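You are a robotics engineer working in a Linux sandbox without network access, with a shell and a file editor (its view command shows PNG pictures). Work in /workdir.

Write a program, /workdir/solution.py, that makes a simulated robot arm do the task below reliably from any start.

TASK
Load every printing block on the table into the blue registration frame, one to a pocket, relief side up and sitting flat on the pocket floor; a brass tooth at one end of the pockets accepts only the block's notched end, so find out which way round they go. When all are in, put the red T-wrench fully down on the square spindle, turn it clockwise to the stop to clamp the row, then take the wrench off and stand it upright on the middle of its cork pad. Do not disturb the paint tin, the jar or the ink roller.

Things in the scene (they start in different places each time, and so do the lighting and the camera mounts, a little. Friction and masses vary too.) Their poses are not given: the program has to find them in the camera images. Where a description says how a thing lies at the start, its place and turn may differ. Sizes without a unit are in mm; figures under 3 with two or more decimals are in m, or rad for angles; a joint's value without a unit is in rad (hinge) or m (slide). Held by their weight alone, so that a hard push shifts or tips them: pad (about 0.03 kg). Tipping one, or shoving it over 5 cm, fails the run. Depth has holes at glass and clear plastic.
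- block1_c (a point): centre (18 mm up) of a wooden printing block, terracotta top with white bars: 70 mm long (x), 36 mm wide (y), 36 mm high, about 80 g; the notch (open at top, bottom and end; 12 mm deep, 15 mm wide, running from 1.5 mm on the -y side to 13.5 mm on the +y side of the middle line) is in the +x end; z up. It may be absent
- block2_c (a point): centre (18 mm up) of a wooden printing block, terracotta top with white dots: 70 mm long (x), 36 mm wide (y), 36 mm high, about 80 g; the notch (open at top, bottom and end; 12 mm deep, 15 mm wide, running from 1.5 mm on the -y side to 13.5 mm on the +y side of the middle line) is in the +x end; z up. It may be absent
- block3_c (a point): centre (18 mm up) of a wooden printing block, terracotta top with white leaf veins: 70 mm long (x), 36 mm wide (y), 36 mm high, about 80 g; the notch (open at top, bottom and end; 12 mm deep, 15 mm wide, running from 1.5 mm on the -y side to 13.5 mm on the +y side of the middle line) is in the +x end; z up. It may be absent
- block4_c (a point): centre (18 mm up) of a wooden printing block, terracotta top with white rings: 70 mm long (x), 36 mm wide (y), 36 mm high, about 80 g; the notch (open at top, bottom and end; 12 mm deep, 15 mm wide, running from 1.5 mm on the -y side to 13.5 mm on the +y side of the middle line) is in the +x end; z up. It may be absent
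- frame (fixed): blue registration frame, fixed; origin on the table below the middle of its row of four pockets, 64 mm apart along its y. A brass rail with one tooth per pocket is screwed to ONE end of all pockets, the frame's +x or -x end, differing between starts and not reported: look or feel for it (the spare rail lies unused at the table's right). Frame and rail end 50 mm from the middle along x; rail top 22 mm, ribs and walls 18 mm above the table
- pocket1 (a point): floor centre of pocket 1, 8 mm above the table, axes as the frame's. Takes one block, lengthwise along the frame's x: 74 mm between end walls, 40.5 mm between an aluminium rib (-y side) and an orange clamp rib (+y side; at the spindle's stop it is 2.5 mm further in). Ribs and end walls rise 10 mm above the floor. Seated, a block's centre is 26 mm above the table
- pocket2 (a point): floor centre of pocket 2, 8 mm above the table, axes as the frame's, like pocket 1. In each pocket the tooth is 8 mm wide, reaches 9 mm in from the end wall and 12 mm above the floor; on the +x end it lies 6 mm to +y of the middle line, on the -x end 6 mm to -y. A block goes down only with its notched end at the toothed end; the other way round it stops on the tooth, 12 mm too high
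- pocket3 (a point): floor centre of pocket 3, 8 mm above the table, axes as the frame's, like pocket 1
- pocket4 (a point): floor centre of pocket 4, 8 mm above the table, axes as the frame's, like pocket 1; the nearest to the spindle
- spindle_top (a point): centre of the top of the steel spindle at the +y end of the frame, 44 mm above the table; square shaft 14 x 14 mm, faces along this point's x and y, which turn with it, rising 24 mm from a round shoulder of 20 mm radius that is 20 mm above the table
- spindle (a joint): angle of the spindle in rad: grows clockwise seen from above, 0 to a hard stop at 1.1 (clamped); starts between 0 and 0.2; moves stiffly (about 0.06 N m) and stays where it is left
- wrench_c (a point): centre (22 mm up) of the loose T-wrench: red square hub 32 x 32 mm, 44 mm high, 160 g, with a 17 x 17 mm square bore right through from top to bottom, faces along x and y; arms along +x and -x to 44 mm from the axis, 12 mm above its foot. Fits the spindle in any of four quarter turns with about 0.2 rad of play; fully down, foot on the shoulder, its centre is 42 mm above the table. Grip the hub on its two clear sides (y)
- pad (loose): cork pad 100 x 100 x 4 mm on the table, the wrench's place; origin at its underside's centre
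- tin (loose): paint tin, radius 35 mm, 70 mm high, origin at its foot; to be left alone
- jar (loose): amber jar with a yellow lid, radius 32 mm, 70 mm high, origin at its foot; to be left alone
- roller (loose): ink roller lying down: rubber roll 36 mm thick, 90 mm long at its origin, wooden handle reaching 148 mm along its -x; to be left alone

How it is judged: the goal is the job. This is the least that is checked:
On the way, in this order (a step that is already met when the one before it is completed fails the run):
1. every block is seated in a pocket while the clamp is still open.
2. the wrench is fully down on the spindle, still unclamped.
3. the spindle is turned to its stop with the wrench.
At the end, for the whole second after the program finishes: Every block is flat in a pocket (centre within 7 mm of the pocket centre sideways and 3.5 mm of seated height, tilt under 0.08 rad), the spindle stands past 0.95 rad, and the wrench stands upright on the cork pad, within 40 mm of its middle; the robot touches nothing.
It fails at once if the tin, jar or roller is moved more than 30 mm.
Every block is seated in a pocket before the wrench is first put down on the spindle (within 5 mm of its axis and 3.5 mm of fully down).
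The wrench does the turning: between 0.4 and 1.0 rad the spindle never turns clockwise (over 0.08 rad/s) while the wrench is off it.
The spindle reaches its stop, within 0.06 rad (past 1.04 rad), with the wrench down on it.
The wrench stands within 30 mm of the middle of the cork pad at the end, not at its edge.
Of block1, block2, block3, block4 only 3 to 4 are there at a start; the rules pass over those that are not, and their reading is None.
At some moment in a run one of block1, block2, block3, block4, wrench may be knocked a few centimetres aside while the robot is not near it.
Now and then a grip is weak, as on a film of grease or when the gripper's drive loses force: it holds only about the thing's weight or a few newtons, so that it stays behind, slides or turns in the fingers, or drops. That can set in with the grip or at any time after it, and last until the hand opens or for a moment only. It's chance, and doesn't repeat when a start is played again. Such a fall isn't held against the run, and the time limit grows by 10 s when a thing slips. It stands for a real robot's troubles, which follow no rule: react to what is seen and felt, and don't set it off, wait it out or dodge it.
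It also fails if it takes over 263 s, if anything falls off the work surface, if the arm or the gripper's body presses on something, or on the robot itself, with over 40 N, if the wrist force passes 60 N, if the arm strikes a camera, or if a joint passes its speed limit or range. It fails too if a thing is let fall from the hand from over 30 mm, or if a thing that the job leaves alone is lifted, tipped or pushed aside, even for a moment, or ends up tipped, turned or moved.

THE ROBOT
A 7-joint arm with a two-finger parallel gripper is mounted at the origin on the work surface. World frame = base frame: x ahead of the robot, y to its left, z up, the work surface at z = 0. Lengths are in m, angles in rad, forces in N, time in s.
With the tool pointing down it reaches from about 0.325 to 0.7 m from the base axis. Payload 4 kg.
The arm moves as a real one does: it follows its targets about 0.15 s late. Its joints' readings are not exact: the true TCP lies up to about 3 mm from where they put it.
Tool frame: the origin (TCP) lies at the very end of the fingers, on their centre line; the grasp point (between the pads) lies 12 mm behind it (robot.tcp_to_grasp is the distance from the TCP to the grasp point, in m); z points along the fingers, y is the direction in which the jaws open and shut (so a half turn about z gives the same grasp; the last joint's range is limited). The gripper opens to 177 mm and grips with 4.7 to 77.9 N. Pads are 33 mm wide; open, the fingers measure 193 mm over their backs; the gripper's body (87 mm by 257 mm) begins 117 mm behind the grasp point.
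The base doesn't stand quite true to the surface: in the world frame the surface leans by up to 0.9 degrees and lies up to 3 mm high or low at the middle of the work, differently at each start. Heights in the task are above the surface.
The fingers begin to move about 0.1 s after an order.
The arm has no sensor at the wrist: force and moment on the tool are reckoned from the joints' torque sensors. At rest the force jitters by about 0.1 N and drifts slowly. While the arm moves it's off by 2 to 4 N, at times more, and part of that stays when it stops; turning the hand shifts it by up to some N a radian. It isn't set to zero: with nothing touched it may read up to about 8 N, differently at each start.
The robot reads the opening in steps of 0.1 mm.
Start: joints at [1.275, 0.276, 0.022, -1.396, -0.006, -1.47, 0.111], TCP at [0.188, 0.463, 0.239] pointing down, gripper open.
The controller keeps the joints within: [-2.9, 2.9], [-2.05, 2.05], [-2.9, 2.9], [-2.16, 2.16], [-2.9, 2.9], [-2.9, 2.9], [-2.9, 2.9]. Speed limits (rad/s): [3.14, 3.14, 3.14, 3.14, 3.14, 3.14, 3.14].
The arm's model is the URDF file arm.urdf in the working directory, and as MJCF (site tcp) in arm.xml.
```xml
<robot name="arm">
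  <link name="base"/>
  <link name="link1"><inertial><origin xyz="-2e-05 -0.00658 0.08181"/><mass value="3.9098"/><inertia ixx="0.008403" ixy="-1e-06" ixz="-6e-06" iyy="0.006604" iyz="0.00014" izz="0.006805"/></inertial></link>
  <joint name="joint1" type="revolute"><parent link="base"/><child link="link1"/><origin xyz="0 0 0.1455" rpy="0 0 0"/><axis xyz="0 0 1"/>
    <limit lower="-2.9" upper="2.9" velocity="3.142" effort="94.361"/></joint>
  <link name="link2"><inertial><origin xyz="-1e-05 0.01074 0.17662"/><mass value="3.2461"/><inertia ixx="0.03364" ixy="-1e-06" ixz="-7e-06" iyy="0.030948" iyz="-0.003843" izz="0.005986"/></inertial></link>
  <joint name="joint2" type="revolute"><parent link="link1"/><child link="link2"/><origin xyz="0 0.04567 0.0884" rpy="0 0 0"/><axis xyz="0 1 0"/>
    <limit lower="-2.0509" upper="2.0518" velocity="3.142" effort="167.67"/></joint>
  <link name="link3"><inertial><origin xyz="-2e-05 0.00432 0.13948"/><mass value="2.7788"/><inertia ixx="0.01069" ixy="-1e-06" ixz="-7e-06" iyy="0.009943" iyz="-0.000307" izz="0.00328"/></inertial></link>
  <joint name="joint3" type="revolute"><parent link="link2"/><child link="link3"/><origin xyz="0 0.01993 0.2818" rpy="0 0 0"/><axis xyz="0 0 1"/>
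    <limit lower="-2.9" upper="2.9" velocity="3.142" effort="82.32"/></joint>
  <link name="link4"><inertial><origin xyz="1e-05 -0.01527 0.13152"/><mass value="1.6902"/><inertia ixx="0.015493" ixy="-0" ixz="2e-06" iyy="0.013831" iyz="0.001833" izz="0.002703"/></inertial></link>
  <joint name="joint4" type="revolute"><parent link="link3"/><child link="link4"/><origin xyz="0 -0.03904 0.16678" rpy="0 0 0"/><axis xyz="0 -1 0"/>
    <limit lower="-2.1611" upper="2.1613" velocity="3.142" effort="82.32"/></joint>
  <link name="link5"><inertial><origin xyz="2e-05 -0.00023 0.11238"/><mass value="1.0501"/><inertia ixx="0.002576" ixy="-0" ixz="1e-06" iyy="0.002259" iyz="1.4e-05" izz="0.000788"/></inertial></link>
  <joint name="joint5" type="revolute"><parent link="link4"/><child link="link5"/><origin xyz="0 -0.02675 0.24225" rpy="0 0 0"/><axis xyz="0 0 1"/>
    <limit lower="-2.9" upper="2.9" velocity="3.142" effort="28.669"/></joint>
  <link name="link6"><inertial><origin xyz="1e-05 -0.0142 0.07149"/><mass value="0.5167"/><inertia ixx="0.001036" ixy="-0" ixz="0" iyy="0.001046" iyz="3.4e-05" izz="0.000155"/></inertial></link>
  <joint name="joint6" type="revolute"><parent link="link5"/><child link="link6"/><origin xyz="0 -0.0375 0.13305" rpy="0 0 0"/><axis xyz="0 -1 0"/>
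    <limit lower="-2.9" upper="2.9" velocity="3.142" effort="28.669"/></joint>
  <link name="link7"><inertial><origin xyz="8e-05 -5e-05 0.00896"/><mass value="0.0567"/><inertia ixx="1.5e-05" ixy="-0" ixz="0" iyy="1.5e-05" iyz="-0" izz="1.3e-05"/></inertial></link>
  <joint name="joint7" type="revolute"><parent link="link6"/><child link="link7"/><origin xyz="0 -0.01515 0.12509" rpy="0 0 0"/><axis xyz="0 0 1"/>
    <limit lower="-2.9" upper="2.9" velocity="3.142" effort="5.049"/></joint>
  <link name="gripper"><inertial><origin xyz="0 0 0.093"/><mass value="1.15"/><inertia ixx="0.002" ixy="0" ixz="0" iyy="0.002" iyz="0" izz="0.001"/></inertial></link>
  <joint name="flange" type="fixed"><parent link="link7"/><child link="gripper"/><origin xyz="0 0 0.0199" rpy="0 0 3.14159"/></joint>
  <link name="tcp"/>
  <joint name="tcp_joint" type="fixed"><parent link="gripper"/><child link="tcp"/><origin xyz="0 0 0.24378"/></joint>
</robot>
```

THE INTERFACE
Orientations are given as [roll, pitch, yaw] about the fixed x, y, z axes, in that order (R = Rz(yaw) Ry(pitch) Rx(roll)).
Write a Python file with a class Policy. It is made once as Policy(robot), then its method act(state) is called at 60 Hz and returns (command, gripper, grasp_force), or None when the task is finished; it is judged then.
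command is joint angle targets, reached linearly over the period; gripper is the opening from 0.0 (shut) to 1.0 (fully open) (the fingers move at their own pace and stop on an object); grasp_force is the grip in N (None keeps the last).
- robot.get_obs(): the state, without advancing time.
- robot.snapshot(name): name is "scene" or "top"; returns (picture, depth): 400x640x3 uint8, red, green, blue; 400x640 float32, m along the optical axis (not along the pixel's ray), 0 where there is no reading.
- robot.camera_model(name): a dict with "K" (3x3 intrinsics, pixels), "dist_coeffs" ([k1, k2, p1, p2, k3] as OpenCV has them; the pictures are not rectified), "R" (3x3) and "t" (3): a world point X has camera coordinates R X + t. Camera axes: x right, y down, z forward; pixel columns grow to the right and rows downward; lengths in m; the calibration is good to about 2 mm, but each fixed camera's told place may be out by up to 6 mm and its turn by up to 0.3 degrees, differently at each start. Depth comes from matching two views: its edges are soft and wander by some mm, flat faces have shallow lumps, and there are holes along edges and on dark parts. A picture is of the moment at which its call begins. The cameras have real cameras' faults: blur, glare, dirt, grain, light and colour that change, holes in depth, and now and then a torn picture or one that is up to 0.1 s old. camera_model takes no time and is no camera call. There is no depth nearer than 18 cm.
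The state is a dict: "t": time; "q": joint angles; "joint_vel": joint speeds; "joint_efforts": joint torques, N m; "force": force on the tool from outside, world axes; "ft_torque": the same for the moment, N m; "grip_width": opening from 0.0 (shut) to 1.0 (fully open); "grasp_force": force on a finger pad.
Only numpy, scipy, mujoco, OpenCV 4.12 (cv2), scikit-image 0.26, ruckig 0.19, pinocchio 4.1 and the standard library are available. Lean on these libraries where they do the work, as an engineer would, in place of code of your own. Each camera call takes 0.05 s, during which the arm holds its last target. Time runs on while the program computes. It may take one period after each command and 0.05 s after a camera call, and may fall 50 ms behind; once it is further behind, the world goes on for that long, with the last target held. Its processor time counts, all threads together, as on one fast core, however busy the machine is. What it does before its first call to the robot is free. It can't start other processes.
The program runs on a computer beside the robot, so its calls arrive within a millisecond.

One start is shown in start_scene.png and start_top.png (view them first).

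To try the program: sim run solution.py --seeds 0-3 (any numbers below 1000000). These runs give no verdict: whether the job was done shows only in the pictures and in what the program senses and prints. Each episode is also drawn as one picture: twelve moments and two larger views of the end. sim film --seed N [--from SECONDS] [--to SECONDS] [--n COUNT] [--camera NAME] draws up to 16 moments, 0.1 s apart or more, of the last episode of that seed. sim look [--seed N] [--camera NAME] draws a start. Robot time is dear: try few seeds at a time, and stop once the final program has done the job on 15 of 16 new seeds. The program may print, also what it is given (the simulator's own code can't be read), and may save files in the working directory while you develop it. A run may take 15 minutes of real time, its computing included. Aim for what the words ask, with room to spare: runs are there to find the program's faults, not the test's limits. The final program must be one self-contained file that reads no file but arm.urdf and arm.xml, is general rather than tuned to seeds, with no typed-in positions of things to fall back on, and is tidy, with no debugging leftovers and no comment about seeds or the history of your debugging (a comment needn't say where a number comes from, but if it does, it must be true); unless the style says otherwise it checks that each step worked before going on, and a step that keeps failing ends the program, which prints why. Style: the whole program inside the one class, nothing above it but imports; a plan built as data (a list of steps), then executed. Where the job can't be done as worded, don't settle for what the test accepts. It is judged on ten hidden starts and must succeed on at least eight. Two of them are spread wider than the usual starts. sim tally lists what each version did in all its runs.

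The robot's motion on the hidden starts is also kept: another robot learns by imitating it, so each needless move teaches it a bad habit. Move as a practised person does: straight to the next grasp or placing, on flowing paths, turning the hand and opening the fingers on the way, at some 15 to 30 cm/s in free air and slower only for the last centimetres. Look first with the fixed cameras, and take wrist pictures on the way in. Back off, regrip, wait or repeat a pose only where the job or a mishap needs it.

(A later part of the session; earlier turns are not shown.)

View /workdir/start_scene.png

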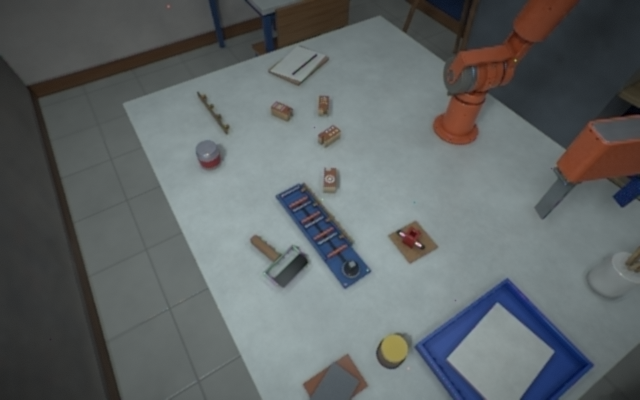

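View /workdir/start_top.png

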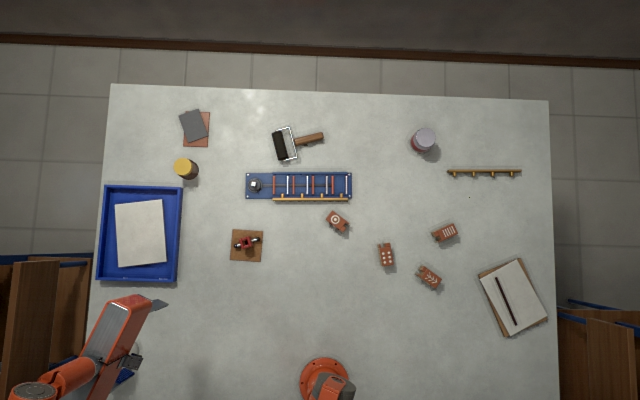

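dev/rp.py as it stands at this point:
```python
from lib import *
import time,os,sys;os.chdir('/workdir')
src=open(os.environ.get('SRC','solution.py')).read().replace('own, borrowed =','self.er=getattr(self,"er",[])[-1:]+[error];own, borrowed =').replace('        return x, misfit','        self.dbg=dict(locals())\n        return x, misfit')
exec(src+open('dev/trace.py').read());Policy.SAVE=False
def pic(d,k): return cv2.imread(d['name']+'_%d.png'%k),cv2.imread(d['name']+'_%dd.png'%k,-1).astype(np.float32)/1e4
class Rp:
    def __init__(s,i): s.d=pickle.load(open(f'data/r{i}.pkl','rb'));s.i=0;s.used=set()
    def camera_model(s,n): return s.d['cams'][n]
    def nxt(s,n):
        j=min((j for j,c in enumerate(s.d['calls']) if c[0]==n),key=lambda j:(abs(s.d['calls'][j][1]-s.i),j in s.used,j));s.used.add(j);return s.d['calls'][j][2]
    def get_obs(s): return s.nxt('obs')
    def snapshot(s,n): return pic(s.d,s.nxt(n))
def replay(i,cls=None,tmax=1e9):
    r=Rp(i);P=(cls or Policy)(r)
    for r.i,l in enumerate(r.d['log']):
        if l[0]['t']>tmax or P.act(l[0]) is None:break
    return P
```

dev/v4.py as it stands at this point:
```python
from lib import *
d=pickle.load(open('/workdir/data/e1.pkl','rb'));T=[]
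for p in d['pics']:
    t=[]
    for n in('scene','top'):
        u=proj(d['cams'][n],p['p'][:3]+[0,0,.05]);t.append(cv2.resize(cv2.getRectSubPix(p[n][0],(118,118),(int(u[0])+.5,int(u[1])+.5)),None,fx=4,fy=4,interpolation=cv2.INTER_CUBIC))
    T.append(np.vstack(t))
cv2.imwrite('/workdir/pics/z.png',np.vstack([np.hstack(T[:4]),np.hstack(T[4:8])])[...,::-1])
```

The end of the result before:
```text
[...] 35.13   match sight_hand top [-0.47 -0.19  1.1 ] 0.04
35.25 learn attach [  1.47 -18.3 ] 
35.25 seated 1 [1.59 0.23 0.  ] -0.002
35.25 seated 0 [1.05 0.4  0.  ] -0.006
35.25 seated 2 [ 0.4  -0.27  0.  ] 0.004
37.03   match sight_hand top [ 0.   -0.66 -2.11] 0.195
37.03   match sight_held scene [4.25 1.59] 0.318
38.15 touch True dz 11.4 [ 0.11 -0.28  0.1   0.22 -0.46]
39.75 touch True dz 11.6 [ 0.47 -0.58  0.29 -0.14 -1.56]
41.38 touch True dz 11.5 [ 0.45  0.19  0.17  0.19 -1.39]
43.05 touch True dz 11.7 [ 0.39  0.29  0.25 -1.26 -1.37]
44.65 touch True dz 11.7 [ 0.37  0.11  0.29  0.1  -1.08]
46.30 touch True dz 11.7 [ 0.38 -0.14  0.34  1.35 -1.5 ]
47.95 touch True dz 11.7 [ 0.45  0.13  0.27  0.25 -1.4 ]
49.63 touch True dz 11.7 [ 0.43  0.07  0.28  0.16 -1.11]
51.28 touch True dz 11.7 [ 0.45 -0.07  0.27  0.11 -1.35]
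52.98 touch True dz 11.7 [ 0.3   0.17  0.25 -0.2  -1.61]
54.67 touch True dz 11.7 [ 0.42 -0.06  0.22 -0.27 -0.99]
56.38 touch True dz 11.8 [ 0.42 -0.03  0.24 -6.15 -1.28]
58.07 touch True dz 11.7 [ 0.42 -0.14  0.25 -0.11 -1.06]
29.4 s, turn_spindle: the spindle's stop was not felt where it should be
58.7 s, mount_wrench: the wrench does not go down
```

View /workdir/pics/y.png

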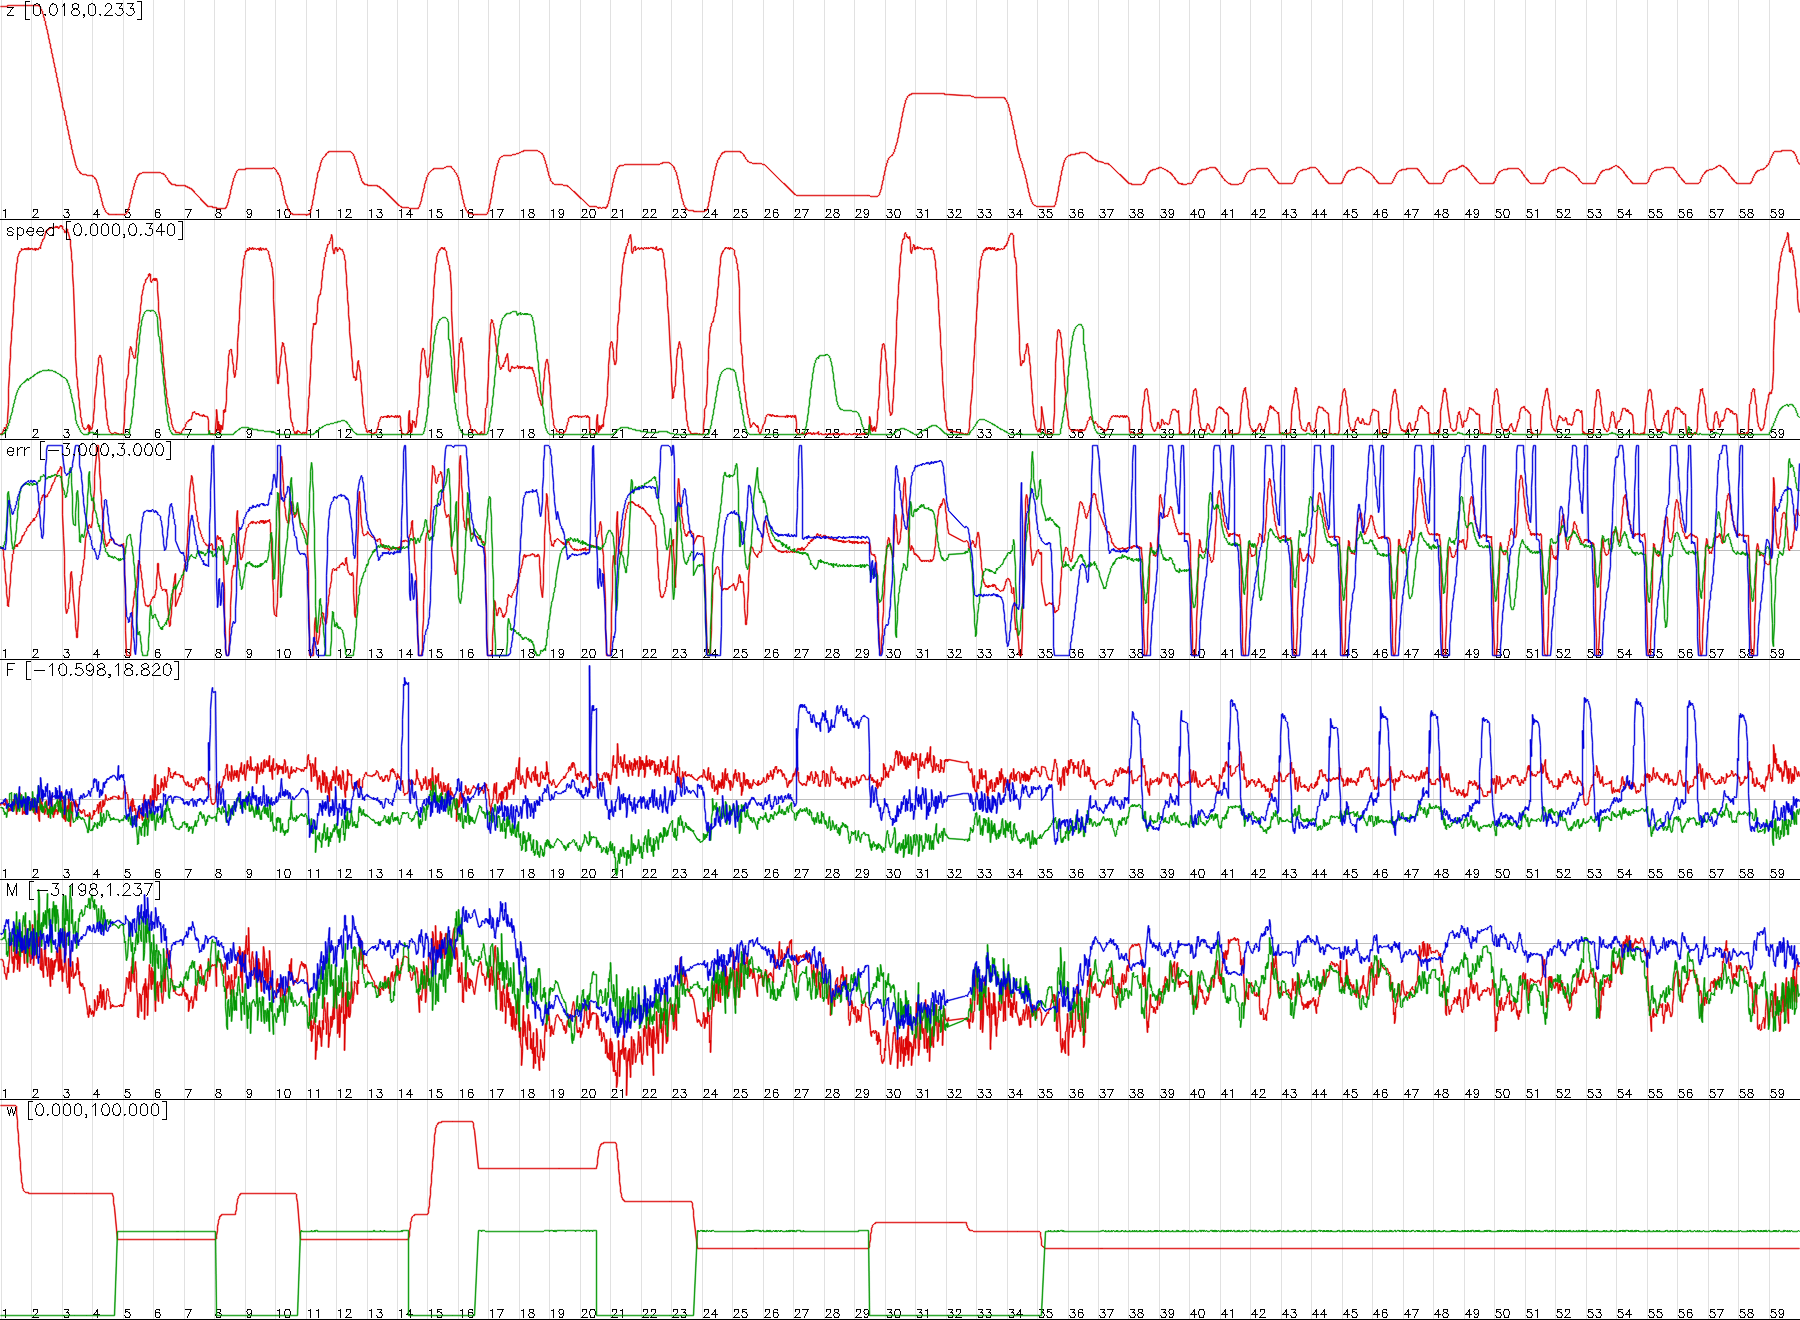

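```bash
cd /workdir/dev; cat > t9.py <<'E'
from rp import *
for i,a,b in((3,34.9,38.2),(5,27.2,29.8)):
    L=[l for l in Rp(i).d['log'] if a<l[0]['t']<b]
    for l in L[::6]: s=l[0];print(i,'%.2f q7 %.3f cmd %.3f eff %.2f Mz %.2f w %.1f gf %.1f'%(s['t'],s['q'][6]-L[0][0]['q'][6],l[1][0][6]-L[0][0]['q'][6],s['joint_efforts'][6],s['ft_torque'][2],s['grip_width']*177,s['grasp_force']))
ims=[]
class Q(Policy):
    def look(s,c,n=1):
        v=super().look(c,n)
        if c.name=='scene' and s.things and sys._getframe(1).f_code.co_name!='pick' and len(ims)<12:
            p,R,_=s.hand(v.q);u=s.project(c,p+[0,0,.03]).astype(int);a=np.uint8(np.clip(v.colour[u[1]-26:u[1]+26,u[0]-26:u[0]+26]@np.linalg.inv([[.299,.587,.114],[1,-1,0],[.5,.5,-1]]).T*220,0,255))[...,::-1]
            a=cv2.resize(a,None,fx=9,fy=9,interpolation=cv2.INTER_CUBIC)
            for k in s.project(c,s.finger_shape(s.width()).points@R.T+p):cv2.circle(a,np.int32((k-u+26.5)*9),2,(0,255,0),-1)
            ims.append(a)
        return v
replay(4,Q,21);replay(3,Q)
sheet(ims,'pics/z.png')
E
OMP_NUM_THREADS=1 python3 t9.py
```

View /workdir/pics/z.png

```text
3 34.91 q7 0.000 cmd -0.000 eff 0.10 Mz -0.06 w 31.8 gf 40.0
3 35.01 q7 -0.000 cmd 0.003 eff 0.10 Mz -0.06 w 31.8 gf 40.0
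3 35.11 q7 0.002 cmd 0.035 eff 0.14 Mz 0.01 w 31.8 gf 40.0
3 35.21 q7 0.023 cmd 0.116 eff 0.13 Mz -0.03 w 31.8 gf 40.0
3 35.31 q7 0.080 cmd 0.236 eff 0.23 Mz 0.07 w 31.8 gf 40.0
3 35.41 q7 0.178 cmd 0.366 eff 0.22 Mz 0.06 w 31.8 gf 40.0
3 35.51 q7 0.297 cmd 0.496 eff 0.28 Mz 0.09 w 31.8 gf 40.0
3 35.61 q7 0.424 cmd 0.626 eff 0.19 Mz 0.01 w 31.8 gf 40.0
3 35.71 q7 0.553 cmd 0.756 eff 0.19 Mz 0.00 w 31.8 gf 40.0
3 35.81 q7 0.683 cmd 0.883 eff 0.26 Mz 0.09 w 31.8 gf 40.0
3 35.91 q7 0.811 cmd 0.984 eff 0.26 Mz 0.08 w 31.8 gf 40.0
3 36.01 q7 0.922 cmd 1.037 eff 0.23 Mz 0.07 w 31.8 gf 40.0
3 36.11 q7 0.998 cmd 1.071 eff 0.19 Mz 0.02 w 31.8 gf 40.0
3 36.21 q7 1.046 cmd 1.110 eff 0.21 Mz 0.05 w 31.8 gf 40.0
3 36.31 q7 1.087 cmd 1.150 eff 0.22 Mz 0.06 w 31.8 gf 40.0
3 36.41 q7 1.128 cmd 1.190 eff 0.26 Mz 0.10 w 31.8 gf 40.0
3 36.51 q7 1.168 cmd 1.230 eff 0.26 Mz 0.09 w 31.8 gf 40.0
3 36.61 q7 1.208 cmd 1.270 eff 0.19 Mz 0.01 w 31.8 gf 40.0
3 36.71 q7 1.246 cmd 1.310 eff 0.42 Mz 0.24 w 31.8 gf 40.0
3 36.81 q7 1.284 cmd 1.341 eff 0.69 Mz 0.48 w 31.8 gf 40.0
3 36.91 q7 1.317 cmd 1.347 eff 0.84 Mz 0.62 w 31.8 gf 40.0
3 37.01 q7 1.333 cmd 1.347 eff 0.96 Mz 0.74 w 31.8 gf 40.0
3 37.11 q7 1.339 cmd 1.346 eff 0.92 Mz 0.70 w 31.8 gf 40.0
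3 37.21 q7 1.340 cmd 1.327 eff 0.82 Mz 0.70 w 31.8 gf 40.0
3 37.31 q7 1.332 cmd 1.266 eff 0.20 Mz 0.40 w 31.8 gf 40.0
3 37.41 q7 1.293 cmd 1.186 eff -0.07 Mz 0.09 w 31.8 gf 40.0
3 37.51 q7 1.228 cmd 1.122 eff -0.17 Mz -0.02 w 31.8 gf 40.0
3 37.61 q7 1.171 cmd 1.098 eff -0.24 Mz -0.08 w 31.8 gf 40.0
3 37.71 q7 1.130 cmd 1.097 eff -0.25 Mz -0.10 w 31.8 gf 40.0
3 37.81 q7 1.114 cmd 1.097 eff -0.24 Mz -0.10 w 31.8 gf 40.0
3 37.91 q7 1.098 cmd 1.097 eff -0.05 Mz 0.10 w 31.8 gf 40.0
3 38.01 q7 1.097 cmd 1.098 eff -0.16 Mz -0.01 w 31.8 gf 40.0
3 38.11 q7 1.097 cmd 1.106 eff -0.01 Mz -0.05 w 31.8 gf 40.0
5 27.21 q7 0.000 cmd -0.000 eff -0.27 Mz -0.38 w 31.8 gf 40.0
5 27.31 q7 -0.000 cmd 0.009 eff -0.18 Mz -0.34 w 31.8 gf 40.0
5 27.41 q7 0.006 cmd 0.057 eff -0.03 Mz -0.19 w 31.8 gf 40.0
5 27.51 q7 0.037 cmd 0.153 eff -0.05 Mz -0.22 w 31.8 gf 40.0
5 27.61 q7 0.109 cmd 0.280 eff -0.04 Mz -0.21 w 31.8 gf 40.0
5 27.71 q7 0.216 cmd 0.410 eff -0.14 Mz -0.32 w 31.8 gf 40.0
5 27.81 q7 0.339 cmd 0.540 eff -0.19 Mz -0.36 w 31.8 gf 40.0
5 27.91 q7 0.467 cmd 0.670 eff -0.24 Mz -0.41 w 31.8 gf 40.0
5 28.01 q7 0.597 cmd 0.800 eff -0.57 Mz -0.76 w 31.8 gf 40.0
5 28.11 q7 0.726 cmd 0.926 eff -0.62 Mz -0.80 w 31.8 gf 40.0
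5 28.21 q7 0.854 cmd 1.022 eff -0.78 Mz -0.96 w 31.8 gf 40.0
5 28.31 q7 0.962 cmd 1.072 eff -0.85 Mz -1.03 w 31.8 gf 40.0
5 28.41 q7 1.035 cmd 1.108 eff -0.75 Mz -0.93 w 31.8 gf 40.0
5 28.51 q7 1.083 cmd 1.148 eff -0.85 Mz -1.02 w 31.8 gf 40.0
5 28.61 q7 1.125 cmd 1.188 eff -0.65 Mz -0.83 w 31.8 gf 40.0
5 28.71 q7 1.165 cmd 1.228 eff -0.79 Mz -0.97 w 31.8 gf 40.0
5 28.81 q7 1.205 cmd 1.268 eff -1.02 Mz -1.20 w 31.8 gf 40.0
5 28.91 q7 1.245 cmd 1.308 eff -0.81 Mz -0.99 w 31.8 gf 40.0
5 29.01 q7 1.284 cmd 1.348 eff -0.68 Mz -0.88 w 31.8 gf 40.0
5 29.11 q7 1.321 cmd 1.375 eff -0.47 Mz -0.68 w 31.8 gf 40.0
5 29.21 q7 1.352 cmd 1.378 eff -0.43 Mz -0.66 w 31.8 gf 40.0
5 29.31 q7 1.366 cmd 1.378 eff -0.30 Mz -0.54 w 31.8 gf 40.0
5 29.46 q7 1.371 cmd 1.378 eff -0.20 Mz -0.45 w 31.8 gf 40.0
5 29.56 q7 1.378 cmd 1.378 eff -1.16 Mz -1.33 w 41.2 gf 0.0
5 29.66 q7 1.378 cmd 1.378 eff -1.12 Mz -1.27 w 43.7 gf 0.0
5 29.76 q7 1.378 cmd 1.378 eff -1.06 Mz -1.16 w 44.0 gf 0.0
Done: the blocks are clamped and the wrench is on its pad.
```

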